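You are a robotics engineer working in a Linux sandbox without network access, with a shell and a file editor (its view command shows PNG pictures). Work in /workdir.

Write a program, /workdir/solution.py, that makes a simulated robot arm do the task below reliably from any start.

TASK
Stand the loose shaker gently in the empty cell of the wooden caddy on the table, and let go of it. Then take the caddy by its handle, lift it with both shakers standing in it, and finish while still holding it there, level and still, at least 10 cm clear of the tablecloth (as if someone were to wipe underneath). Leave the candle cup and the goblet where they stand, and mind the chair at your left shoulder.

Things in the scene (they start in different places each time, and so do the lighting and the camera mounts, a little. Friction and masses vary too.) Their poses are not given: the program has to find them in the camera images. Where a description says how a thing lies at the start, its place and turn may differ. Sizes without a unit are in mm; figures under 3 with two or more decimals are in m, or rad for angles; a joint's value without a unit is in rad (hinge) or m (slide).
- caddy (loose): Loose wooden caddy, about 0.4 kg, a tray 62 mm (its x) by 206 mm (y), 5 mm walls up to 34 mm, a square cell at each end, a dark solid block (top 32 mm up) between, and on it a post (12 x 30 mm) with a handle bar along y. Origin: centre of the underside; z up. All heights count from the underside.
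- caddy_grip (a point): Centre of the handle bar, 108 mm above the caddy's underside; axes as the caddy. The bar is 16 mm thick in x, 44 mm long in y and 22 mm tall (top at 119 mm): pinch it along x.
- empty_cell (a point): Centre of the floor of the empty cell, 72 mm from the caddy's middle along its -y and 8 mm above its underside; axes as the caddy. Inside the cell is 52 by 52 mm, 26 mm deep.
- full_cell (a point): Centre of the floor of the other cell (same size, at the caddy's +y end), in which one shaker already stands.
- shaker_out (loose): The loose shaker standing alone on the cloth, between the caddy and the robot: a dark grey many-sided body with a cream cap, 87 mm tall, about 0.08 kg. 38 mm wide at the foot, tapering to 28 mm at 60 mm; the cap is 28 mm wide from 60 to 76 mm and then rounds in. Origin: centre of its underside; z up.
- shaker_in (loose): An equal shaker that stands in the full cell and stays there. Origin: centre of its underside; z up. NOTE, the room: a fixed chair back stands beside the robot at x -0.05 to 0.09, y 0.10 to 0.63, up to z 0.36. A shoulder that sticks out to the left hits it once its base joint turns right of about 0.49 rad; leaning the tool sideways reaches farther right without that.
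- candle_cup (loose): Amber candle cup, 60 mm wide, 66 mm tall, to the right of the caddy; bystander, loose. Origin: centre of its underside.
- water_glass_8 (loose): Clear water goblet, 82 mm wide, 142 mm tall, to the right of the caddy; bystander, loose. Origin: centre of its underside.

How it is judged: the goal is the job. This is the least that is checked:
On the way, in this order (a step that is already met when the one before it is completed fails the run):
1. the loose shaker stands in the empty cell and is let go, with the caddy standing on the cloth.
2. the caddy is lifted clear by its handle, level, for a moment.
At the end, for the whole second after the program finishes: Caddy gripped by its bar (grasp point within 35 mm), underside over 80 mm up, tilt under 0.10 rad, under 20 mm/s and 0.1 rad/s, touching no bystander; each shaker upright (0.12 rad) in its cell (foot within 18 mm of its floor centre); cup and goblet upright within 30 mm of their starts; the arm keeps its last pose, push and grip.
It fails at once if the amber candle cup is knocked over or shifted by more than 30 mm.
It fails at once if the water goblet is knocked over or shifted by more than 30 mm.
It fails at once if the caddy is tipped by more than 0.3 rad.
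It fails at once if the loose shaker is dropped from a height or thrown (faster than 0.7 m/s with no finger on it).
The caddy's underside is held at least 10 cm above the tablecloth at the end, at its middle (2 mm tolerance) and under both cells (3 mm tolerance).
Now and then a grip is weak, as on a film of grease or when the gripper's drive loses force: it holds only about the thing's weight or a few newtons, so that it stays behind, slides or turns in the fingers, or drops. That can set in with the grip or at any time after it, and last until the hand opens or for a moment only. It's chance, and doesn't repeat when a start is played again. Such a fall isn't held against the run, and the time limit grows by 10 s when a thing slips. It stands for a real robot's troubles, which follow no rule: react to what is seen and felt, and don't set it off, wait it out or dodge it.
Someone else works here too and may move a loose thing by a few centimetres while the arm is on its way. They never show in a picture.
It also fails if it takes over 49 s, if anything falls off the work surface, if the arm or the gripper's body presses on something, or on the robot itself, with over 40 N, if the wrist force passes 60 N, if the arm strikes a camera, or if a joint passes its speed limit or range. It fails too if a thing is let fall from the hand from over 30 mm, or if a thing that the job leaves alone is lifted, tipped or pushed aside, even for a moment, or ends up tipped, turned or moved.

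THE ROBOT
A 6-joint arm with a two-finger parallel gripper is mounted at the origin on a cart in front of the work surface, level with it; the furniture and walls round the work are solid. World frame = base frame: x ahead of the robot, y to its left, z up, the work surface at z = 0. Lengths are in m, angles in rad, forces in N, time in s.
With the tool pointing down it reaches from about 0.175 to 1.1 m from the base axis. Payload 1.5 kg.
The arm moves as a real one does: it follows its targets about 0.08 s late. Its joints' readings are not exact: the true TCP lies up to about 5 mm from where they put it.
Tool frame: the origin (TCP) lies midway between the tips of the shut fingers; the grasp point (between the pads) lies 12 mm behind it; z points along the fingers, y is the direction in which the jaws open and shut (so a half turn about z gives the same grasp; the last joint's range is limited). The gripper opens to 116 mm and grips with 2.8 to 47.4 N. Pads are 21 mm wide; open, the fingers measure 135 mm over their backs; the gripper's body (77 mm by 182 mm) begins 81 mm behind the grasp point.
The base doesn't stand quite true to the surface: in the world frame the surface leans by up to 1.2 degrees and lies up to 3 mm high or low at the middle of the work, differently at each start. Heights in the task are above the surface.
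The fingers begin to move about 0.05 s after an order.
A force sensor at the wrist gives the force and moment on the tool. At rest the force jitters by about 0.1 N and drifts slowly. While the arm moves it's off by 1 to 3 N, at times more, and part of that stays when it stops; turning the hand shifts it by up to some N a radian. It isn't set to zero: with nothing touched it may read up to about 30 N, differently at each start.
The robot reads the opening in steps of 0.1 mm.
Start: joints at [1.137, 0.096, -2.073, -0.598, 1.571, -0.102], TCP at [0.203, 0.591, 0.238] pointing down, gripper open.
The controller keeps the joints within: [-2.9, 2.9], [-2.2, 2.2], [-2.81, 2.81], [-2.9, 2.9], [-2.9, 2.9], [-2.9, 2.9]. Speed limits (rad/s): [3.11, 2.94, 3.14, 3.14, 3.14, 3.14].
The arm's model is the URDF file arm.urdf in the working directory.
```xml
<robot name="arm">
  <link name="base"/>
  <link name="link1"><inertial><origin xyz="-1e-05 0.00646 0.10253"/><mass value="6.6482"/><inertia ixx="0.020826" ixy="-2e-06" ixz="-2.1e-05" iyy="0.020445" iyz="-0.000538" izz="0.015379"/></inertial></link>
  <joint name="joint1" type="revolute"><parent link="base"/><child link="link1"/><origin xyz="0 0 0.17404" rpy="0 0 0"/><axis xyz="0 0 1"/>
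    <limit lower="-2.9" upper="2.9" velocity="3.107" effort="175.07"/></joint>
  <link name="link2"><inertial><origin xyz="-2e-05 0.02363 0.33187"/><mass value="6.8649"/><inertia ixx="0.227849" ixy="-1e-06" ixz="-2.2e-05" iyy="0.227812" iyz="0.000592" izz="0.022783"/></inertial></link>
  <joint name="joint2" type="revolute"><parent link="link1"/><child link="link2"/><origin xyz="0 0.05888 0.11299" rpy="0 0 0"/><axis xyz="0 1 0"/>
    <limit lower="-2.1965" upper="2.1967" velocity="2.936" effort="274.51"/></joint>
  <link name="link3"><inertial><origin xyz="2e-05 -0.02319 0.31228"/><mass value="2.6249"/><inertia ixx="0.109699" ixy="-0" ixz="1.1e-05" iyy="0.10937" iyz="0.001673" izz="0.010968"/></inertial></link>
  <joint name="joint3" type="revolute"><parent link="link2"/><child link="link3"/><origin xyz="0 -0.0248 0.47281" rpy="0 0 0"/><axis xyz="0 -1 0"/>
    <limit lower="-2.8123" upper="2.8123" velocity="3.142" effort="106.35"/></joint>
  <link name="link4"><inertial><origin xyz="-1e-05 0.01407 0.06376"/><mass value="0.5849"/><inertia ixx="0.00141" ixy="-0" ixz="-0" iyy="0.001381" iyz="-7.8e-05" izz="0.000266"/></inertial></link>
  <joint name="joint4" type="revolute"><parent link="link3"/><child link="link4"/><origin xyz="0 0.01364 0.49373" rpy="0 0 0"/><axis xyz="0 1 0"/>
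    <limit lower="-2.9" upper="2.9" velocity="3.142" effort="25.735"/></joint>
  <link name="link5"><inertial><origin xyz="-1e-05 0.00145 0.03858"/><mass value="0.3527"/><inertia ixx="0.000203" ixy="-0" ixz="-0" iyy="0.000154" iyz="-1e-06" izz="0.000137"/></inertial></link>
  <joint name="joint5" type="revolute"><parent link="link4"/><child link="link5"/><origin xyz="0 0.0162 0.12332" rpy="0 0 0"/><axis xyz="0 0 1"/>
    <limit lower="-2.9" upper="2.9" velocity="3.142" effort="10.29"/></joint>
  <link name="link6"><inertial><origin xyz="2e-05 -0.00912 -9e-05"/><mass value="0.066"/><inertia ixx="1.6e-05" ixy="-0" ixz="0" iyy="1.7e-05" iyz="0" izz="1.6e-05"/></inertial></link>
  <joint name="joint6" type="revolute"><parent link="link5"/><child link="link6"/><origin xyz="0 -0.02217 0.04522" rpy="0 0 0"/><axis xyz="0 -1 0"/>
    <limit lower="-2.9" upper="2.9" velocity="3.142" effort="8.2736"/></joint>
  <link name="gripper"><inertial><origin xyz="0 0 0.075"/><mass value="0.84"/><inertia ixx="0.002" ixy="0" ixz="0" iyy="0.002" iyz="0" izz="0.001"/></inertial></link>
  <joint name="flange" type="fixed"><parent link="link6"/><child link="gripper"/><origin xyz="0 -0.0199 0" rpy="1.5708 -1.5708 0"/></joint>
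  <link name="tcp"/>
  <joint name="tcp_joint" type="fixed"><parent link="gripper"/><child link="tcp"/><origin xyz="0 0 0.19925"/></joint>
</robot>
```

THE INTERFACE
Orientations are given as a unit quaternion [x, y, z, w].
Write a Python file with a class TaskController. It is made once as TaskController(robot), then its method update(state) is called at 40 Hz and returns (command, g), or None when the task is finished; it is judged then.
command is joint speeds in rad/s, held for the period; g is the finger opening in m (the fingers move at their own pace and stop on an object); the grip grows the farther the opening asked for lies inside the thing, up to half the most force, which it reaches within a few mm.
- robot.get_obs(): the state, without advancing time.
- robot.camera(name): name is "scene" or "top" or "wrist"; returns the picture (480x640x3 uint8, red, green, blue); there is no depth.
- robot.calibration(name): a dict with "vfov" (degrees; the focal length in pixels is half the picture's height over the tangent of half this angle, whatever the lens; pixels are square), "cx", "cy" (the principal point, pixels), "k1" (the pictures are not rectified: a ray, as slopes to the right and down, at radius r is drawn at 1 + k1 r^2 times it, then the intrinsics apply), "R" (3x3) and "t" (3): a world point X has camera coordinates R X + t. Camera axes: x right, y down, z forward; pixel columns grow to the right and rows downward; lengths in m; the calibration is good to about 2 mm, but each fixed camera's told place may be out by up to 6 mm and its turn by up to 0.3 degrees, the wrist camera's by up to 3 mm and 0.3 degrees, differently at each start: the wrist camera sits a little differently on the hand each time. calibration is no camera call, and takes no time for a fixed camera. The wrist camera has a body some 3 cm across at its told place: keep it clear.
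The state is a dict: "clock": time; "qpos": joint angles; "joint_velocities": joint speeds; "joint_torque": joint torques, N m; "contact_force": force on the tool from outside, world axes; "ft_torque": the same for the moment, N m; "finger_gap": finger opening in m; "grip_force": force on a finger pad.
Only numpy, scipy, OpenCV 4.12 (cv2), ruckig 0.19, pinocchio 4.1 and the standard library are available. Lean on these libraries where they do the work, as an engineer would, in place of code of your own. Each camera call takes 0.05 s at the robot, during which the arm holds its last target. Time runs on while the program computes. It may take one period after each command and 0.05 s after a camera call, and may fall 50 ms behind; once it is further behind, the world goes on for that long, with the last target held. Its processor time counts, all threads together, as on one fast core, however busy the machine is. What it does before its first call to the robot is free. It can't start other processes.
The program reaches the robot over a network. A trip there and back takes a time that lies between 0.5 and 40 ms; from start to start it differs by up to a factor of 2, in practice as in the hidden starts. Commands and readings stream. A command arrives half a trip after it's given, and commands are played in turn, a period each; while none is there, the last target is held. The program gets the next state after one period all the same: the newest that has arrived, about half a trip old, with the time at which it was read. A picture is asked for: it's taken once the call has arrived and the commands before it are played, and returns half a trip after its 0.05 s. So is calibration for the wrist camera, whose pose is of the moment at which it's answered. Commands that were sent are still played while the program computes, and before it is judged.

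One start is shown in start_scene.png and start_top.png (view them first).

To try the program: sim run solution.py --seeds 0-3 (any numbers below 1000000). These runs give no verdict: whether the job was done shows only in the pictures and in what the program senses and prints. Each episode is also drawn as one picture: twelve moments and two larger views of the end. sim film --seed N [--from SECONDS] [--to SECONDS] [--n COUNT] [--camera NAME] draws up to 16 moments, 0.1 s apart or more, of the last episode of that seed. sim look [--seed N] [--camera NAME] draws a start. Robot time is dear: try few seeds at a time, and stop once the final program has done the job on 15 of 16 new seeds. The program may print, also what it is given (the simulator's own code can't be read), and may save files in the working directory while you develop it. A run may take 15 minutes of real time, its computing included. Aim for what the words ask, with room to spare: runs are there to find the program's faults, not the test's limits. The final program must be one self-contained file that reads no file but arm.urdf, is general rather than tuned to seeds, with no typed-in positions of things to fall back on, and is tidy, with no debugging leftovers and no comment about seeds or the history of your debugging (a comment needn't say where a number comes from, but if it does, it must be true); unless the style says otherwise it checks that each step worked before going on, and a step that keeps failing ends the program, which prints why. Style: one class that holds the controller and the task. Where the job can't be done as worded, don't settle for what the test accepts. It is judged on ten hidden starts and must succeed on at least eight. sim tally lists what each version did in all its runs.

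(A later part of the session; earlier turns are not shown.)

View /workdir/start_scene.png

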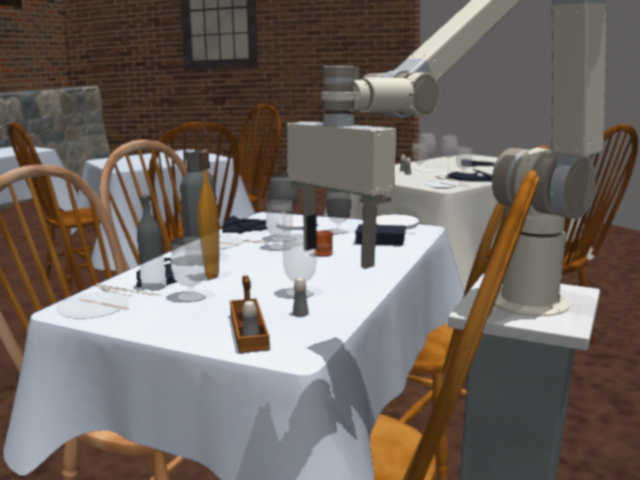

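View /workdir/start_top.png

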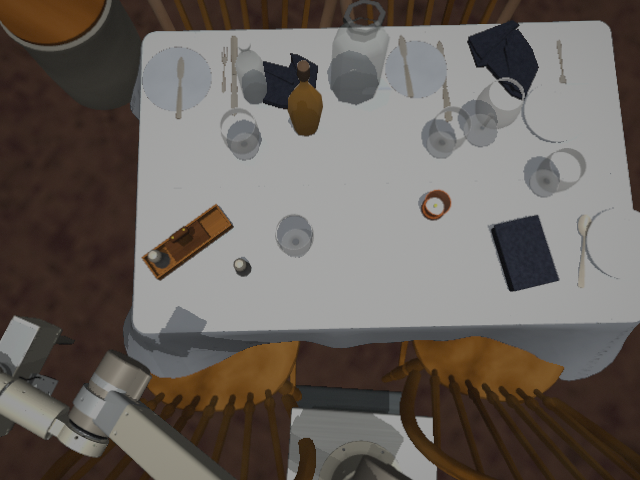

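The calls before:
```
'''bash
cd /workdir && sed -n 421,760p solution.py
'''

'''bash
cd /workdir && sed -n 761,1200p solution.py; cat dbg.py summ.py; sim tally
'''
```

```text
        if hindrance(stay) < COST_EASY:
            return None
        steps = np.arange(-0.2, 0.21, 0.04)
        goals = self.caddy + np.array([[x, y, 0, turn, 0, 0] for x, y, turn in product(steps, steps, (-0.4, 0, 0.4))])
        upright = np.c_[[locate(goal, EMPTY_CELL) for goal in goals], np.zeros((len(goals), 2))]
        effort = (np.linalg.norm(goals[:, :2] - self.caddy[:2], axis=1) + 0.05 * abs(goals[:, 3] - self.caddy[3])
                  + 1.5 * np.maximum(0.47 - self._posture(upright)[0], 0))
        others = np.vstack([self.bystanders, locate(self.shaker, SHAKER_CLOUD)])
        options = (goal for goal in goals[np.argsort(effort)] if self._can_slide(goal, others))
        best, least = None, stay.cost - REGRASP_COST
        for tried, goal in enumerate(islice(options, 40)):
            plan = self._plan_shaker(goal)
            cost = plan.cost + 0.3 * self._plan_bar(self.caddy, goal)[0]
            if cost < least:
                best, least = goal, cost
                if hindrance(plan) < 0.6 * COST_EASY:
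                    break
            if best is not None and tried >= 8:
                break
        if best is None and stay.grasp is None:
            raise RuntimeError("the chair leaves no clear way to get the shaker into its cell")
        return best

    def _can_slide(self, goal, others):
        """Whether the caddy ends up well on the cloth and passes the other things at a distance."""
        if not self._on_cloth(locate(goal, TRAY)).all():
            return False
        gaps = []
        for pose in np.linspace(self.caddy, goal, 8):
            beyond = abs((others - pose[:3]) @ rotation(pose))[:, :2] - TRAY[-1, :2]
            gaps.append(np.linalg.norm(np.maximum(beyond, 0), axis=1))
        return (np.array(gaps) >= np.minimum(0.04, 0.9 * gaps[0])).all()

    def _on_cloth(self, points):
        return map_coordinates(self.cloth, (points[:, :2] - GRID[0, 0, :2]).T / CELL, order=0) > 0

    def _plan_shaker(self, caddy, held=None):
        """The best grasp on the shaker (or the one it is `held` in) and its cost. If that grasp
        leans too far for the cell, `stage` is where to put the shaker down and take it again."""
        obstacles = np.vstack([self.bystanders, locate(caddy, CADDY_CLOUD)])
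        costs, grasps = self._plan_pick(obstacles) if held is None else (np.zeros(1), held[None])
        direct = costs + self._plan_place(caddy, grasps[:, 4])[0]
        plan = SimpleNamespace(cost=direct.min(), grasp=grasps[direct.argmin()], stage=None)
        if plan.cost > COST_EASY and np.isfinite(costs.min()):
            cost, stage = self._plan_stage(caddy, grasps[costs.argmin()], obstacles)
            if costs.min() + cost + REGRASP_COST < plan.cost:
                plan = SimpleNamespace(cost=costs.min() + cost + REGRASP_COST, grasp=grasps[costs.argmin()], stage=stage)
        if not np.isfinite(plan.cost):
            plan.grasp = None
        return plan

    def _plan_pick(self, obstacles):
        """For each lean, the cost and the best hand pose that pinches the loose shaker's cap."""
        costs, grasps = self._best_headings(locate(self.shaker, CAP_HEIGHT * UP), LEANS, obstacles, OPEN_WIDE)
        return costs + LEANS ** 2, grasps

    def _plan_stage(self, caddy, grasp, obstacles):
        """Cost and hand pose of a spot to stand the shaker where it can be taken with less lean."""
        leans = np.radians([12, 18, 24])
        place_costs = self._plan_place(caddy, leans)[0]
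        if not np.isfinite(place_costs.min()):
            return np.inf, None
        lean = leans[place_costs <= place_costs.min() + 0.5].max()
        steps = np.arange(-0.2, 0.21, 0.02)
        stages = grasp + np.array([[x, y, 0, turn, 0] for x, y, turn in product(steps, steps, (-0.3, 0, 0.3, 0.6))])
        regrasps = np.c_[stages[:, :4], np.full(len(stages), lean)]
        effort = np.linalg.norm((stages - grasp)[:, :4] * [1, 1, 0, 0.06], axis=1)
        usable = self._on_cloth(stages) & (self._posture(regrasps)[0] > BASE_EASY + 0.01) & (stages[:, 3] < 0)
        order = np.argsort(np.where(usable, effort, np.inf))[:min(usable.sum(), 150)]
        costs = (self._cost(stages[order], obstacles, OPEN_RELEASE) + 6 * effort[order]
                 + self._cost(regrasps[order], obstacles, OPEN_WIDE))
        foot = self._to_hand(grasp, grasp[:3] - CAP_HEIGHT * UP)
        for index in np.argsort(costs)[:min(np.isfinite(costs).sum(), 25)]:
            if self._is_clear([grasp, stages[order[index]]], obstacles, CAP_WIDTH, 0.018, foot):
                return costs[index] + place_costs.min(), stages[order[index]]
        return np.inf, None

    def _plan_place(self, caddy, leans):
        """For each lean, the cost and the best hand pose that stands the shaker in the cell."""
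        obstacles = np.vstack([self.bystanders, locate(caddy, CADDY_CLOUD)])
        return self._best_headings(locate(caddy, EMPTY_CELL) + CAP_HEIGHT * UP, leans, obstacles, OPEN_RELEASE,
                                   PLACE_LEAN_MOST)

    def _plan_bar(self, *poses):
        """Cost and hand pose of the best grasp on the handle that suits all these caddy poses."""
        loose = [] if self.shaker is None else [locate(self.shaker, SHAKER_CLOUD)]
        costs, grasps = LEANS ** 2, []
        across = -np.pi / 2 - np.pi * np.round((poses[0][3] - BASE_EASY) / np.pi)
        for pose in poses:
            hands = np.array([[*locate(pose, BAR_HEIGHT * UP), pose[3] + across, lean] for lean in LEANS])
            obstacles = np.vstack([self.bystanders, locate(pose, FULL_CELL + SHAKER_CLOUD), *loose])
            costs = costs + self._cost(hands, obstacles, OPEN_WIDE)
            grasps.append(hands)
        return costs.min(), grasps[0][costs.argmin()] if np.isfinite(costs.min()) else None

    def _plan_carry(self, place, foot):
        """A clear route for the held shaker to a spot beside the cell from which that can be seen."""
        obstacles = np.vstack([self.bystanders, locate(self.caddy, CADDY_CLOUD)])
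        rim = locate(self.caddy, box(0.031, 0.031, 0.026, 0.026, 0.02) + EMPTY_CELL)
        lifts = [LOW_LIFT - EMPTY_CELL[2], *np.arange(WALL_LIFT, 0.18, 0.03)]
        spots = np.array([shifted(place, [reach * np.cos(turn), reach * np.sin(turn), lift])
                          for lift, reach, turn in product(lifts, (0.055, 0.085), np.arange(0, 6.2, 0.52))])
        detour = sum(np.linalg.norm(spots[:, :2] - end[:2], axis=1) for end in (self.hand, place))
        effort = detour + 2 * spots[:, 2] - 0.4 * self._in_sight(spots, rim, foot)
        for margin, spot in product((0.016, CLEAR_LEAST), spots[np.argsort(effort)]):
            rise = spot[2] - self.hand[2]
            route = [shifted(self.hand, rise * UP if rise > 0.008 else 0), spot]
            above = shifted(place, max(WALL_LIFT, spot[2] - place[2]) * UP)
            if self._is_clear([*route, np.r_[spot[:2], above[2:]], above], obstacles, CAP_WIDTH, margin, foot):
                return route
        return None

    def _overlook(self):
        """A hand pose, high up, from which the wrist camera sees both the caddy and the shaker."""
        points = locate(self.caddy, TRAY)
        if self.shaker is not None:
            points = np.vstack([points] + 4 * [locate(self.shaker, 0.04 * UP + box(0.03, 0.03, 0, 0))[::4]])
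        steps = np.arange(-0.06, 0.19, 0.03)
        hands = np.array([[*(points.mean(0)[:2] + [x, y]), 0.22, heading, lean] for x, y, heading, lean
                          in product(steps - 0.12, steps, (-1.4, -1.0, -0.6), (0.0, 0.2, 0.4))])
        hands = hands[self._cost(hands, self.bystanders, OPEN_WIDE) == 0]
        effort = np.linalg.norm(hands[:, :2] - points.mean(0)[:2], axis=1) + 0.05 * hands[:, 4]
        return hands[np.argmin(effort - 2 * self._in_sight(hands, points, margin=35))]

    def _best_headings(self, point, leans, obstacles, opening, lean_most=np.inf):
        """For each lean, the cost and the best of the hand poses at a point."""
        fan = np.array([[*point, heading, lean] for lean, heading in product(leans, HEADINGS)])
        costs = np.full(len(fan), np.inf)
        costs[fan[:, 4] <= lean_most] = self._cost(fan[fan[:, 4] <= lean_most], obstacles, opening)
        costs += 0.15 * (fan[:, 3] - (BASE_EASY - np.pi / 2)) ** 2
        best = costs.reshape(len(leans), -1).argmin(1) + len(HEADINGS) * np.arange(len(leans))
        return costs[best], fan[best]

    def _is_clear(self, route, obstacles, opening, margin, foot=None):
        """Whether straight moves through these hand poses keep a margin to the obstacles and stay
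        off the chair, or at least come no nearer than they are at the ends."""
        path = np.vstack([np.linspace(*leg, 12) for leg in zip(route, route[1:])])
        base = self._posture(path)[0]
        if base.min() < min(BASE_EASY - 0.015, base[0], base[-1]) - 0.002:
            return False
        clearance = self._clearance(path, obstacles, opening, foot)
        return clearance.min() > min(margin, clearance[0] - 0.002, clearance[-1] - 0.002) and clearance.min() > 0

    def _cost(self, hands, obstacles, opening):
        """Zero with ample room to the chair and the obstacles, infinite with too little."""
        if not len(hands):
            return np.zeros(0)
        base = self._posture(hands)[0]
        clearance = np.zeros(len(hands))
        clearance[base >= BASE_LEAST] = self._clearance(hands[base >= BASE_LEAST], obstacles, opening)
        costs = (np.maximum(CLEAR_EASY - clearance, 0) / 0.014) ** 2 + (np.maximum(BASE_EASY - base, 0) / 0.025) ** 2
        return np.where(clearance < CLEAR_LEAST, np.inf, costs)

    def _clearance(self, hands, obstacles, opening, foot=None):
        """For each hand pose, the least distance of hand, wrist and held shaker to the obstacles."""
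        if not len(hands):
            return np.zeros(0)
        near = np.linalg.norm(obstacles[:, :2] - hands[:, :2].mean(0), axis=1) < 0.36 + np.ptp(hands[:, :2], axis=0).max()
        offsets = (obstacles[near] - hands[:, None, :3]).astype(np.float32)
        axes = self._axes(hands).astype(np.float32)
        x, y, z = np.moveaxis(offsets @ axes, -1, 0)
        least = np.full(len(hands), np.inf)
        for (mid_x, mid_y, mid_z), half in self._hand_boxes(opening):
            squares = sum(np.maximum(abs(v) - h, 0) ** 2 for v, h in zip((x - mid_x, abs(y) - mid_y, z - mid_z), half))
            least = np.minimum(least, np.sqrt(squares.min(1, initial=1.0)))
        for centre in self._posture(hands)[1]:
            apart = offsets - (centre - hands[:, :3])[:, None].astype(np.float32)
            distance = np.sqrt(np.einsum("ijk,ijk->ij", apart, apart).min(1, initial=1.0))
            least = np.minimum(least, np.minimum(distance, centre[:, 2]) - 0.05)
        if foot is not None:
            apart = offsets - (axes @ foot)[:, None]
            beyond = np.hypot(np.maximum(np.linalg.norm(apart[..., :2], axis=-1) - 0.019, 0),
                              np.maximum(abs(apart[..., 2] - 0.044) - 0.044, 0))
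            least = np.minimum(least, beyond.min(1, initial=1.0))
        return least

    @staticmethod
    def _hand_boxes(opening):
        """The hand as boxes (centre, half sizes) in its own frame, mirrored in y."""
        return [((0.0, opening / 2 + 0.005, -0.0345), (0.0105, 0.005, 0.0465)),     # finger
                ((0.0, 0.0, -0.135), (0.023, 0.091, 0.054)),                        # body
                ((-0.03, 0.0, -0.11), (0.008, 0.045, 0.026)),                       # bracket's root
                ((-0.04, 0.0, -0.105), (0.016, 0.016, 0.02)),                       # bracket
                ((0.068, 0.005, -0.166), (0.02, 0.02, 0.02)),                       # camera
                ((0.0, 0.0, -0.235), (0.03, 0.03, 0.05))]                           # wrist

    # ---------------------------------------------------------------- kinematics

    @staticmethod
    def _axes(hands):
        """Tool axes, as matrix columns, of one hand pose or many."""
        angles = np.stack([hands[..., 3], -hands[..., 4]], -1)
        return Rotation.from_euler("ZY", angles).as_matrix() * [1, -1, -1]

    def _hover(self, hand):
        """Where a grasp is approached from: above it, and back along the fingers."""
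        return shifted(hand, 0.03 * UP - 0.03 * self._axes(hand)[:, 2])

    def _to_hand(self, hand, point):
        return (point - hand[:3]) @ self._axes(hand)

    def _hand_at(self, point, hand, foot):
        """The hand pose, turned like `hand`, that brings `foot`, fixed in the hand, to a point."""
        return np.r_[point - self._axes(hand) @ foot, hand[3:]]

    @staticmethod
    def _distance(one, other):
        """Length of the move between two hand poses, counting turns by the sweep of the hand."""
        return np.linalg.norm((one - other) * [1, 1, 1, 0.12, 0.2])

    def _posture(self, hands):
        """For many hand poses at once: the base angle, and points along the arm's wrist link."""
        along = self._axes(hands)[..., 2]
        wrist = hands[:, :3] - WRIST_BACK * along
        base = np.arctan2(wrist[:, 1], wrist[:, 0]) - np.arcsin(WRIST_SIDE / np.hypot(*wrist[:, :2].T))
        left = np.c_[-np.sin(base), np.cos(base), np.zeros(len(base))]
        link = np.cross(along, left)
        link *= WRIST_LINK / np.linalg.norm(link, axis=1, keepdims=True)
        return base, [wrist - link / 2, wrist - link, wrist - link - 0.06 * left]

    def _tool_frame(self, joints):
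        pin.framesForwardKinematics(self.model, self.data, joints)
        return self.data.oMf[self.tcp]

    def _hand_pose(self, joints):
        frame = self._tool_frame(joints)
        axes = frame.rotation
        return np.r_[frame.translation - TIP * axes[:, 2], np.arctan2(axes[1, 0], axes[0, 0]), np.arcsin(axes[2, 0])]

    def _solve(self, hand, joints):
        """Joint angles for a hand pose, found from nearby ones."""
        axes = self._axes(hand)
        goal = pin.SE3(axes, hand[:3] + TIP * axes[:, 2])
        for _ in range(20):
            error = pin.log6(self._tool_frame(joints).actInv(goal)).vector
            if abs(error).max() < 1e-6:
                return joints
            joints = joints + np.linalg.solve(pin.computeFrameJacobian(self.model, self.data, joints, self.tcp), error)
        raise RuntimeError("a hand pose is out of reach")

    # ---------------------------------------------------------------- motion

    def _wait(self, seconds):
        for _ in range(round(seconds / PERIOD)):
            yield np.zeros(6)

    def _travel(self, goal):
        """Take the empty hand to a pose, over whatever is in the way."""
        start = self.hand
        if self._distance(start, goal) < 1e-3:
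            return
        clouds = [self.bystanders, locate(self.caddy, CADDY_CLOUD)]
        if self.shaker is not None:
            clouds.append(locate(self.shaker, SHAKER_CLOUD))
        else:
            clouds.append(locate(self.caddy, EMPTY_CELL + SHAKER_CLOUD))
        obstacles = np.vstack(clouds)
        for height, side in product((0.0, 0.15, 0.18, 0.22, 0.27), (0.0, 0.04, 0.08)):
            aside = side * np.array([-np.sin(BASE_EASY), np.cos(BASE_EASY), 0.0])
            route = [start, *[shifted(end, aside + max(height - end[2], 0) * UP) for end in (start, goal)], goal]
            if self._is_clear(route, obstacles, self.opening, 0.02):
                for hand in route[1:]:
                    if not (yield from self._move(hand, FREE, guard=2 * BUMP_FORCE)):
                        raise RuntimeError("the hand ran into something")
                return
        raise RuntimeError("no clear way for the hand")

    def _move(self, goal, speed, guard=BUMP_FORCE, hold=None, patience=2, plumb=False):
        """Move the hand in a straight line. Stops early and returns False if, for `patience` periods,
        the wrist force has changed by more than `guard` or hold() is false. A `plumb` move is a
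        vertical one that is also steered against the sideways drift that joint friction causes."""
        start = self.hand
        length = self._distance(start, goal)
        if length < 2e-4:
            return True
        path = [self._solve(start, self.joints)]
        for hand in np.linspace(start, goal, 11)[1:]:
            path.append(self._solve(hand, path[-1]))
        if (path < JOINT_BOUNDS[0]).any() or (path > JOINT_BOUNDS[1]).any():
            raise RuntimeError("a move would take a joint too near the chair or its limit")
        timing, now, then = Ruckig(1, PERIOD), InputParameter(1), OutputParameter(1)
        now.current_position, now.target_position = [0.0], [1.0]
        now.max_velocity = [min(speed / length, JOINT_SPEED / (10 * abs(np.diff(path, axis=0)).max()))]
        now.max_acceleration = [max(2.5 * speed, 0.6) / length]
        now.max_jerk = [9 * now.max_acceleration[0]]
        rest_force, strikes, result = self.state["contact_force"], 0, Result.Working
        while result == Result.Working:
            if strikes < patience:
                pushed = np.linalg.norm(self.state["contact_force"] - rest_force) > guard
                strikes = strikes + 1 if pushed or (hold and not hold()) else 0
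            if strikes == patience:
                now.control_interface = ControlInterface.Velocity
                now.max_acceleration, now.max_jerk = [1.5 / length], [40 / length]
            result = timing.update(now, then)
            then.pass_to_input(now)
            self.hand = start + (goal - start) * then.new_position[0]
            if plumb:
                drift = self._hand_pose(self.state["qpos"])[:2] - self.hand[:2]
                self.trim[:2] = np.clip(self.trim[:2] - 1.8 * PERIOD * drift, -0.004, 0.004)
            else:
                self.trim *= 0.9
            before, self.joints = self.joints, self._solve(shifted(self.hand, self.trim), self.joints)
            yield (self.joints - before) / PERIOD
        return strikes < patience

    # ---------------------------------------------------------------- vision

    def _look(self, camera="wrist", held=None):
        """Let the arm come to rest and take a picture. `held` is the foot of a shaker in the hand."""
        if camera == "wrist":
            yield from self._wait(0.3)
        picture = self.robot.camera(camera)
        view = self._view(picture, self.robot.calibration(camera))
        self.state = self.robot.get_obs()
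        if camera == "wrist":
            view.hand = self._hand_pose(self.state["qpos"])
            if self.mount_error is None and held is None:
                self._align_camera(view)
            if self.mount_error is not None:
                view.t = view.t + self.mount_error
            view.hidden = self._hand_mask(self.state["finger_gap"], held)
        return view

    @staticmethod
    def _view(picture, calibration):
        """A picture as two channels, `tone` for the shakers and `wood`, with its camera."""
        red, _, blue = cv2.split(picture.astype(np.float32))
        level = np.percentile(red[::8, ::8], 75)
        wood = np.tanh((red - 1.4 * blue) / (0.14 * level))
        shade = 2 * np.sqrt(red / level)
        tone = shade + np.clip(1.5 * wood, 0, 1) * (2.8 - shade)    # wood, however dark, counts as bright
        return SimpleNamespace(**calibration, colour=cv2.GaussianBlur(picture.astype(np.float32), (0, 0), 0.7), shade=shade, tone=tone, wood=wood, hidden=np.zeros(red.shape, np.uint8))

    @staticmethod
    def _project(camera, points):
        local = points @ camera.R.T + camera.t
        slopes = local[..., :2] / np.maximum(local[..., 2:], 0.005)
        bend = 1 + camera.k1 * np.minimum((slopes ** 2).sum(-1, keepdims=True), 2.0)
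        return slopes * bend * 240 / np.tan(np.radians(camera.vfov) / 2) + [camera.cx, camera.cy]
```

```text
    @staticmethod
    def _sample(image, pixels, order=0, outside=0):
        return map_coordinates(image, [pixels[..., 1], pixels[..., 0]], order=order, cval=outside)

    def _mount(self):
        """The wrist camera's calibration in the hand's frame; the arm must be at rest."""
        camera = SimpleNamespace(**self.robot.calibration("wrist"))
        frame = self._tool_frame(self.state["qpos"])
        camera.t = camera.t + camera.R @ frame.act(-TIP * UP)
        camera.R = camera.R @ frame.rotation
        return camera

    def _hand_mask(self, opening, foot=None, margin=4):
        """The pixels of the wrist picture that the hand, and a shaker in it, cover."""
        finger = box(0.0105, 0.0045, -0.085, TIP) + [0, opening / 2 + 0.0045, 0]
        slide = box(0.016, 0.02, -0.094, -0.083) + [0, opening / 2 + 0.02, 0]
        shapes = [part * [1, side, 1] for part in (finger, slide) for side in (1, -1)]
        shapes.append(box(0.017, 0.091, -0.188, -0.094))
        if foot is not None:
            shapes.append(foot + np.vstack([SHAKER_BODY, SHAKER_CAP]) @ self._axes(self.hand))
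        mask = np.zeros((480, 640), np.uint8)
        for shape in shapes:
            pixels = self._project(self.mount, shape)
            cv2.fillConvexPoly(mask, cv2.convexHull(pixels.astype(np.int32)), 1)
        return cv2.dilate(mask, np.ones((2 * margin + 1,) * 2), borderType=cv2.BORDER_CONSTANT, borderValue=1)

    def _in_sight(self, hands, points, foot=None, margin=14):
        """For each hand pose, the share of the points that the wrist camera would see."""
        mask = self._hand_mask(OPEN_WIDE if foot is None else CAP_WIDTH, foot, margin)
        pixels = self._project(self.mount, (points - hands[:, None, :3]) @ self._axes(hands))
        return 1 - self._sample(mask, pixels, outside=1).mean(1)

    def _map_table(self, view):
        """Find the caddy, the loose shaker and the bystanders in the top picture."""
        def flat(image, height):
            pixels = self._project(view, GRID + height * UP).astype(np.float32)
            return cv2.remap(image, pixels, None, cv2.INTER_LINEAR, borderMode=cv2.BORDER_REPLICATE)

        def peak(score, stride=1):
            index = np.unravel_index(score.argmax(), score.shape)
            return score[index], GRID[::stride, ::stride][index]

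        def away_from(point, radius):
            return np.linalg.norm(GRID[..., :2] - point[:2], axis=-1) > radius

        # The caddy is a wooden rectangle with cloth round it; the shaker in it tells its ends apart.
        wood = flat(view.wood, 0.025)
        found, span = [], np.arange(-60, 61, 2) * CELL
        for yaw in np.arange(-np.pi / 3, 2 * np.pi / 3, 0.08):
            along = abs(np.add.outer(-np.sin(yaw) * span, np.cos(yaw) * span)) - 0.104
            across = abs(np.add.outer(np.cos(yaw) * span, np.sin(yaw) * span)) - 0.032
            beyond = np.maximum(along, across)
            inside, round_it = beyond < 0, (beyond > 0.003) & (beyond < 0.014)
            kernel = (inside / inside.sum() - round_it / round_it.sum()).astype(np.float32)
            found.append((*peak(cv2.filter2D(wood[::2, ::2], -1, kernel), 2), yaw))
        score, middle, yaw = max(found, key=lambda item: item[0])
        caddy = np.r_[middle, yaw, 0.0, 0.0]
        if score < 0.9:
            return False
        fills = [self._sample(view.wood, self._project(view, locate(caddy, cell + rings((0.006, 0.05))))).mean() < 0
                 for cell in (EMPTY_CELL, FULL_CELL)]
        if fills[0] and not fills[1]:
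            caddy[3] += np.pi
        self.caddy = caddy
        self.plane = SimpleNamespace(origin=middle, mean=np.zeros(3), covariance=np.diag([0.004, 0.011, 0.011]) ** 2)
        off_caddy = (abs((GRID - middle) @ rotation(caddy))[..., :2] > TRAY[-1, :2] + 0.014).any(-1)

        # The cloth is the largest patch that is not brown, with its holes filled.
        contours = cv2.findContours(((wood < 0) | ~off_caddy).astype(np.uint8), cv2.RETR_EXTERNAL,
                                    cv2.CHAIN_APPROX_SIMPLE)[0]
        cloth = cv2.fillPoly(np.zeros(wood.shape, np.uint8), [max(contours, key=cv2.contourArea)], 1)
        inland = cv2.distanceTransform(cloth, cv2.DIST_L2, 5) * CELL
        self.cloth = (inland > 0.045).astype(np.uint8)

        # A shaker is a bright disc over a dark one; a goblet is a rim over a foot and a dark stem.
        def circles(height, inner, outer, order, contrast):
            return np.maximum(self._circles(flat(view.tone, height), inner, outer, order, contrast), 0)

        coloured = (wood > 0) & off_caddy
        free = off_caddy & (inland > 0.015) & (cv2.dilate(coloured.astype(np.uint8), np.ones((15, 15))) == 0)
        self.shaker = None
        if not all(fills):
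            cap = np.maximum(-self._circles(flat(view.tone, 0.078), 0.007, 0.014, 1, 0.05), 0)
            score, foot = peak(np.sqrt(cap * circles(0.0, 0.016, 0.021, 1, 0.05)) * free * ~away_from(middle, 0.35))
            self.last_score = score, peak(np.sqrt(cap * circles(0.0, 0.016, 0.021, 1, 0.05)) * free * ~away_from(middle, 0.35) * away_from(foot, 0.03))[0]
            if score < 0.25:
                return False
            self.shaker = np.r_[foot, 0.0, 0.0, 0.0]
            free &= away_from(foot, 0.05)
        goblets = free * np.cbrt(circles(0.142, 0.032, 0.039, 2, 0.008) * circles(0.0, 0.030, 0.035, 2, 0.008)
                                 * circles(0.03, 0.004, 0.014, 1, 0.008))
        clouds = [CHAIR_CLOUD]
        self.gob = goblets.copy()
        while peak(goblets)[0] > 0.33:
            foot = peak(goblets)[1]
            clouds.append(foot + GOBLET_CLOUD)
            goblets *= away_from(foot, 0.06)

        # Coloured things: one of the candle cup's size is that low, a larger one is taken to be tall.
        for contour in cv2.findContours((coloured & (inland > 0.01)).astype(np.uint8), cv2.RETR_EXTERNAL,
                                        cv2.CHAIN_APPROX_NONE)[0]:
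            radius = cv2.minEnclosingCircle(contour)[1] * CELL
            if radius > 0.015:
                edge = GRID[contour[::9, 0, 1], contour[::9, 0, 0]]
                clouds += [edge + z * UP for z in np.arange(0.0, 0.08 if radius < 0.048 else 0.3, 0.035)]
        self.bystanders = np.vstack(clouds)
        return True

    @staticmethod
    def _circles(image, inner, outer, order, contrast):
        """How well the gradients in a ring round each pixel point outwards (order 1), or either
        outwards or inwards (order 2)."""
        gradient = (cv2.Sobel(image, -1, 0, 1) + 1j * cv2.Sobel(image, -1, 1, 0)) / 8
        field = (gradient / (abs(gradient) + 1e-9)) ** order * abs(gradient) / (abs(gradient) + contrast)
        span = np.arange(-int(outer / CELL), int(outer / CELL) + 1) * CELL
        spokes = np.add.outer(span, 1j * span)
        ring = (abs(spokes) >= inner) & (abs(spokes) <= outer)
        kernel = (spokes / (abs(spokes) + 1e-9)) ** order * ring / ring.sum()
        return cv2.filter2D(field.real, -1, kernel.real) + cv2.filter2D(field.imag, -1, kernel.imag)

    def _find_caddy(self, view):
        """Update the caddy's pose from a wrist picture; False if it is not seen."""
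        pose = self._find_standing(view, self._caddy_outline, self.caddy, 0.001, turn=0.3)
        self.caddy = self.caddy if pose is None else pose
        return pose is not None

    def _find_shaker(self, view):
        """Update the loose shaker's pose from a wrist picture; False if it is not seen."""
        pose = self._find_standing(view, self._shaker_outline, self.shaker, 0.0015)
        self.shaker = self.shaker if pose is None else pose
        return pose is not None

    def _find_standing(self, view, outline, last, height_error, turn=0.0):
        """Fit a thing that stands on the cloth near its `last` pose. Each fit also improves the
        estimate of the cloth's plane, as a step of a Kalman filter."""
        lever = np.eye(3)
        lever[0, 1:] = last[1] - self.plane.origin[1], self.plane.origin[0] - last[0]
        root = np.linalg.cholesky(self.plane.covariance)
        guess, shared = last.copy(), np.zeros((6, 3))
        guess[[2, 4, 5]], shared[[2, 4, 5]] = lever @ self.plane.mean, lever @ root
        own = np.diag([0.03, 0.03, height_error, turn, 0.004, 0.004])
        fit = self._fit(view, outline, guess, np.c_[shared, own], reach=0.055, turn=turn)
        if fit is None or fit.covariance[3, 3] + fit.covariance[4, 4] > 0.03:
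            return None
        self.plane.mean = self.plane.mean + root @ fit.step[:3]
        self.plane.covariance = root @ fit.covariance[:3, :3] @ root.T + np.diag([0.0005, 0.001, 0.001]) ** 2
        return fit.pose

    def _stands_in(self, view, cell):
        """Whether an upright shaker is seen in a cell of the caddy."""
        guess = np.r_[locate(self.caddy, cell), self.caddy[3:]]
        fit = self._fit(view, self._shaker_outline, guess, np.diag([0.01, 0.01, 0.002, 0, 0.015, 0.015]), reach=0.01)
        return fit is not None and np.linalg.norm(fit.pose[:3] - guess[:3]) < 0.014

    def _foot_in_hand(self, view, foot):
        """Where the held shaker's foot is seen in the hand; None unless that is still near `foot`."""
        view = SimpleNamespace(**{**vars(view), "hidden": self._hand_mask(CAP_WIDTH, margin=2)})
        guess = np.r_[view.hand[:3] + self._axes(view.hand) @ foot, self.shaker[3:]]
        fit = self._fit(view, self._shaker_outline, guess, np.diag([0.0015, 0.0015, 0.005, 0, 0.025, 0.025]),
                        reach=0.004, drop=0.016)
        if fit is not None and np.linalg.norm(fit.pose[:3] - guess[:3]) < 0.018:
            return self._to_hand(view.hand, fit.pose[:3])

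    def _caddy_in_hand(self, view, closed):
        """The lifted caddy's height, how far it has sunk in the fingers since they closed at the
        hand pose `closed`, and how far it is off level; None if it is not seen there."""
        lift = view.hand[:3] - closed[:3]
        guess = shifted(self.caddy, lift)
        across, along, _ = rotation(guess).T
        swing = 0.1 * np.r_[BAR_HEIGHT * along, 0.0, across[:2]]    # about the line through both pads
        spread = np.c_[swing, np.diag([0.004, 0.004, 0.02, 0.03, 0.015, 0.015])]
        fit = self._fit(view, self._caddy_outline, guess, spread, reach=0.008, drop=np.clip(lift[2], 0, 0.035))
        if fit is not None:
            sag = guess[2] - fit.pose[2]
            return SimpleNamespace(height=lift[2] - sag, sag=sag, tilt=np.linalg.norm(fit.pose[4:] - guess[4:]))

    def _align_camera(self, view):
        """Measure on the finger pads how far from its told place the wrist camera sits."""
        side = self.state["finger_gap"] / 2

        def outline(_, __):
            edge = np.linspace([0.008, side, TIP], [-0.008, side, TIP], 20)
            edge = np.vstack([edge, np.linspace([-0.0105, side, TIP - 0.004], [-0.0105, side, -0.025], 20)])
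            points = np.vstack([edge, edge * [1, -1, 1]])
            along = np.gradient(self._project(self.mount, points).reshape(4, 20, 2), axis=1).reshape(-1, 2)
            normals = along[:, ::-1] * [1, -1] / np.linalg.norm(along, axis=1, keepdims=True)
            return view.shade, points, -normals * np.sign(normals[:, :1] * points[:, 1:2]), np.ones(len(points))

        bare = SimpleNamespace(**vars(self.mount), colour=view.colour, hidden=np.zeros_like(view.hidden))
        fit = self._fit(bare, outline, np.zeros(6), np.diag([0.003, 0.003, 0.003, 0, 0, 0]), reach=0.0046)
        if fit is not None and fit.share > MATCH_SURE:
            self.mount_error = self.mount.R @ fit.pose[:3]
            self.mount.t = self.mount.t + self.mount_error

    def _caddy_outline(self, view, pose):
        """The channel that shows the tray, points on its outline, and the sign of each edge."""
        points, normals, _ = self._silhouette(view, pose, TRAY)
        return view.wood, points, normals, np.full(len(points), -1)

    def _shaker_outline(self, view, pose):
        """The same for a shaker: its body is darker than what is round it, its cap may be either."""
        body, body_normals, _ = self._silhouette(view, pose, SHAKER_BODY)
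        cap, cap_normals, hull = self._silhouette(view, pose, SHAKER_CAP)
        shown = np.array([cv2.pointPolygonTest(hull, tuple(pixel), True) < -2
                          for pixel in self._project(view, locate(pose, body))])
        top, top_normals, _ = self._silhouette(view, pose, SHAKER_TOP, 30)
        return (view.tone, np.vstack([body[shown], cap, top]), np.vstack([body_normals[shown], cap_normals, top_normals]),
                np.r_[np.ones(shown.sum()), np.zeros(len(cap) + len(top))])

    def _silhouette(self, view, pose, shape, count=90):
        """Evenly spread points of a convex shape that lie on its outline, their outward normals in
        the picture, and that outline."""
        pixels = self._project(view, locate(pose, shape)).astype(np.float32)
        loop = cv2.convexHull(pixels, returnPoints=False)[:, 0]
        loop = np.r_[loop, loop[0]]
        sides = np.diff(pixels[loop], axis=0)
        lengths = np.linalg.norm(sides, axis=1)
        run = np.r_[0, np.cumsum(lengths)]
        marks = (np.arange(count) + 0.5) * run[-1] / count
        points = np.c_[tuple(np.interp(marks, run, column) for column in shape[loop].T)]
        normals = (sides[:, ::-1] * [1, -1] / lengths[:, None])[np.searchsorted(run, marks) - 1]
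        return points, normals, pixels[loop]

    def _fit(self, view, outline, guess, spread, reach=0.0, turn=0.0, drop=0.0):
        """Fit a thing's outline to the picture; None if it is not there. The search covers `reach`
        sideways, `turn` in yaw and `drop` downwards. The columns of `spread` are the likely errors
        of the guess; the fit's `step` and `covariance` count in those columns."""
        best = None
        for start in self._search(view, outline, guess, reach, turn, drop):
            fit = self._refine(view, outline, start, guess, spread)
            if fit is not None and fit.share > (MATCH_LEAST if best is None else best.share):
                best = fit
                if best.share > MATCH_SURE:
                    break
        return best

    def _search(self, view, outline, guess, reach, turn, drop):
        """The few poses on a grid round the guess whose outlines lie best on the picture's edges."""
        blurred = cv2.GaussianBlur(outline(view, guess)[0], (0, 0), 1.6)
        gradient = (cv2.Sobel(blurred, -1, 1, 0) + 1j * cv2.Sobel(blurred, -1, 0, 1)) / 8
        gradient = np.pad(gradient * (1 - view.hidden) / (abs(gradient) + 0.02), 1)
        sideways = np.linspace(-reach, reach, 2 * int(reach / (0.003 if turn else 0.0015)) + 1)
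        offsets = np.array(list(product(sideways, sideways, -np.arange(0, drop + 1e-6, 0.004))))
        poses, scores = [], []
        for yaw in np.linspace(-turn, turn, 2 * int(turn / 0.05) + 1):
            turned = guess + [0, 0, 0, yaw, 0, 0]
            points, normals, signs = (part[::2] for part in outline(view, turned)[1:])
            pixels = self._project(view, (locate(turned, points) + offsets[:, None]).astype(np.float32))
            columns, rows = np.moveaxis(np.clip(pixels + 1.5, 0, [641, 481]).astype(int), -1, 0)
            edges = self._polarise((gradient[rows, columns] * (normals @ [1, -1j])).real, signs)
            scores.append((edges * edges * edges).mean(1))
            poses.append(turned + np.pad(offsets, ((0, 0), (0, 3))))
        poses, scores = np.vstack(poses), np.concatenate(scores)
        for _ in range(4):
            best = poses[scores.argmax()]
            yield best
            scores[np.linalg.norm((poses - best)[:, :4] * [1, 1, 0.5, 0.1], axis=1) < 0.0028] = -1

    def _refine(self, view, outline, pose, guess, spread):
        """Pull an outline onto the nearest edges, and say what share of it matches them."""
        image = cv2.GaussianBlur(outline(view, pose)[0], (0, 0), 0.8)
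        for window in (6, 5, 4, 3, 3):
            _, points, normals, signs = outline(view, pose)
            pixels = self._project(view, locate(pose, points))
            steps = np.arange(-window, window + 0.1, 0.5)
            rays = pixels[:, None] + steps[:, None] * normals[:, None]
            shown = ~self._sample(view.hidden, rays, outside=1).any(1)
            edges = self._polarise(np.gradient(self._sample(image, rays, order=1), 0.5, axis=1), signs[:, None])
            colours = cv2.remap(view.colour, rays.astype(np.float32), None, cv2.INTER_LINEAR)
            crests = (np.gradient(colours, axis=1) ** 2).sum(-1) ** 2 + 1e-9
            crests *= abs(steps - steps[edges.argmax(1), None]) <= 1.5
            gaps = crests @ steps / crests.sum(1)
            strong = shown & (edges.max(1) > 0.025)
            if strong.sum() < 20:
                return None
            weights = strong / np.sqrt(1 + (3 * gaps / window) ** 2) / (0.3 * np.sqrt(strong.sum()))
            slide = approx_fprime(pose, lambda p: (self._project(view, locate(p, points)) * normals).sum(1), 1e-6)
            design = weights[:, None] * slide @ spread
            covariance = np.linalg.inv(design.T @ design + np.eye(spread.shape[1]))
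            step = covariance @ design.T @ (weights * (gaps + slide @ (pose - guess)))
            pose = guess + spread @ step
        matched = strong & (abs(gaps) < 1.3)
        return SimpleNamespace(pose=pose, step=step, covariance=covariance, dbg=(pixels[shown], matched[shown], gaps[shown]),
                               share=matched.sum() / max(shown.sum(), 0.35 * len(points)))

    @staticmethod
    def _polarise(slopes, signs):
        """Edge strengths: slopes of the expected sign, or of either where the sign is zero."""
        return np.where(signs == 0, abs(slopes), np.maximum(slopes * signs, 0))

    def _say(self, text):
        print(f"{self.state['clock']:5.1f} s  {text}")
import sys; sys.path.insert(0,'/workdir')
import solution as S, numpy as np, pickle, time
np.set_printoptions(precision=4,suppress=True,linewidth=170)
class Spy:
    def __init__(s,r,c): s.r=r; s.c=c
    def camera(s,n): s.im=s.r.camera(n); return s.im
    def calibration(s,n): s.cal=s.r.calibration(n); return s.cal
    def get_obs(s): return s.r.get_obs()
class TaskController(S.TaskController):
    def __init__(s,r):
        s.spy=Spy(r,s); super().__init__(s.spy); s.log=[]; s.fits=[]; s.tag='%05d'%(abs(r.calibration('top')['t'][0])*1e7%1e5); s.ev=[]; s.tops=[]
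    def update(s,st):
        try: out=super().update(st)
        except Exception: s.dump(); raise
        s.log.append((st,s.hand.copy(),s.opening))
        if out is None or (st['clock']>48 and len(s.log)%80==0): s.dump()
        return out
    def dump(s):
        print('tag',s.tag); pickle.dump(dict(log=s.log,fits=s.fits,ev=s.ev,tops=s.tops),open(f'data/r_{s.tag}.pkl','wb'))
    def _map_table(s,v):
        r=super()._map_table(v); s.tops.append((s.spy.im,s.spy.cal)); s.ev.append('%.2f map %s %s %s'%(s.state['clock'],r,s.caddy,s.shaker)); return r
    def _refine(s,view,outline,pose,guess,spread):
        r=super()._refine(view,outline,pose,guess,spread); s.shares.append(0 if r is None else round(float(r.share),2)); return r
    def _fit(s,view,outline,guess,*a,**k):
        s.shares=[]; fit=super()._fit(view,outline,guess,*a,**k); r=None if fit is None else fit.pose
        s.fits.append(dict(t=s.state['clock'],im=s.spy.im,cal=s.spy.cal,kind=outline.__name__,guess=guess,pose=r,hidden=np.packbits(view.hidden),a=a,k=k,shares=s.shares,hand=getattr(view,'hand',None),ct=view.t))
        s.ev.append('%.2f fit %s %s d=%s'%(s.state['clock'],outline.__name__,s.shares,None if r is None else ((r-guess)*1000).round(1))+(' tilt %s'%(r[4:]*1000).round() if r is not None else '')); return fit
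    def _move(s,goal,speed,**k):
        t=s.state['clock']; r=yield from super()._move(goal,speed,**k)
        if s.state['clock']>t: s.ev.append('%.2f move %.2fs %s %s'%(t,s.state['clock']-t,goal,r))
        return r
    def _say(s,t): super()._say(t); s.ev.append('%.2f SAY %s'%(s.state['clock'],t))
from off import *
import sys,re
for t in re.findall(r'tag (\d+)',open(sys.argv[1]).read()):
    d=pickle.load(open(f'data/r_{t}.pkl','rb')); F=d['fits']
    ok=lambda k:[max(f['shares']) for f in F if f['kind']==k and f['pose'] is not None]
    bad=[(round(f['t'],1),f['kind'][1],max(f['shares'])) for f in F if f['pose'] is None]
    inc=[f for f in F if f['k'].get('reach')==.01 and f['pose'] is not None]
    off=((inc[-1]['pose']-inc[-1]['guess'])[:2]@S.rotation(inc[-1]['guess'])[:2,:2]*1000).round(1) if inc else None
    print(t,'min shares',min(ok('_caddy_outline')),min(ok('_shaker_outline')),'unseen',bad,'offset in cell',off,'min q1 %.3f'%min(l[0]['qpos'][0] for l in d['log']))
version 1, probe0.py: 3 runs, on seeds 0-2; peak wrist force 0 N, highest fall 0 mm, largest shift of a thing to be left alone 0 mm
version 2, probe1.py: 4 runs, on seeds 10,20,23,43; peak wrist force 1 N, highest fall 0 mm, largest shift of a thing to be left alone 0 mm
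version 3, probe2.py: 1 runs, on seeds 4; peak wrist force 0 N, highest fall 0 mm, largest shift of a thing to be left alone 0 mm
version 4, probe2.py: 1 runs, on seeds 4; peak wrist force 1 N, highest fall 0 mm, largest shift of a thing to be left alone 0 mm
version 5, dbg.py: 6 runs, on seeds 0-2,31,36,43; peak wrist force 20 N, highest fall 0 mm, largest shift of a thing to be left alone 0 mm
version 6, dbg.py: 12 runs, on seeds 31,35,43-44,100-107; peak wrist force 12 N, highest fall 0 mm, largest shift of a thing to be left alone 0 mm
The program as it stands hasn't run.
```

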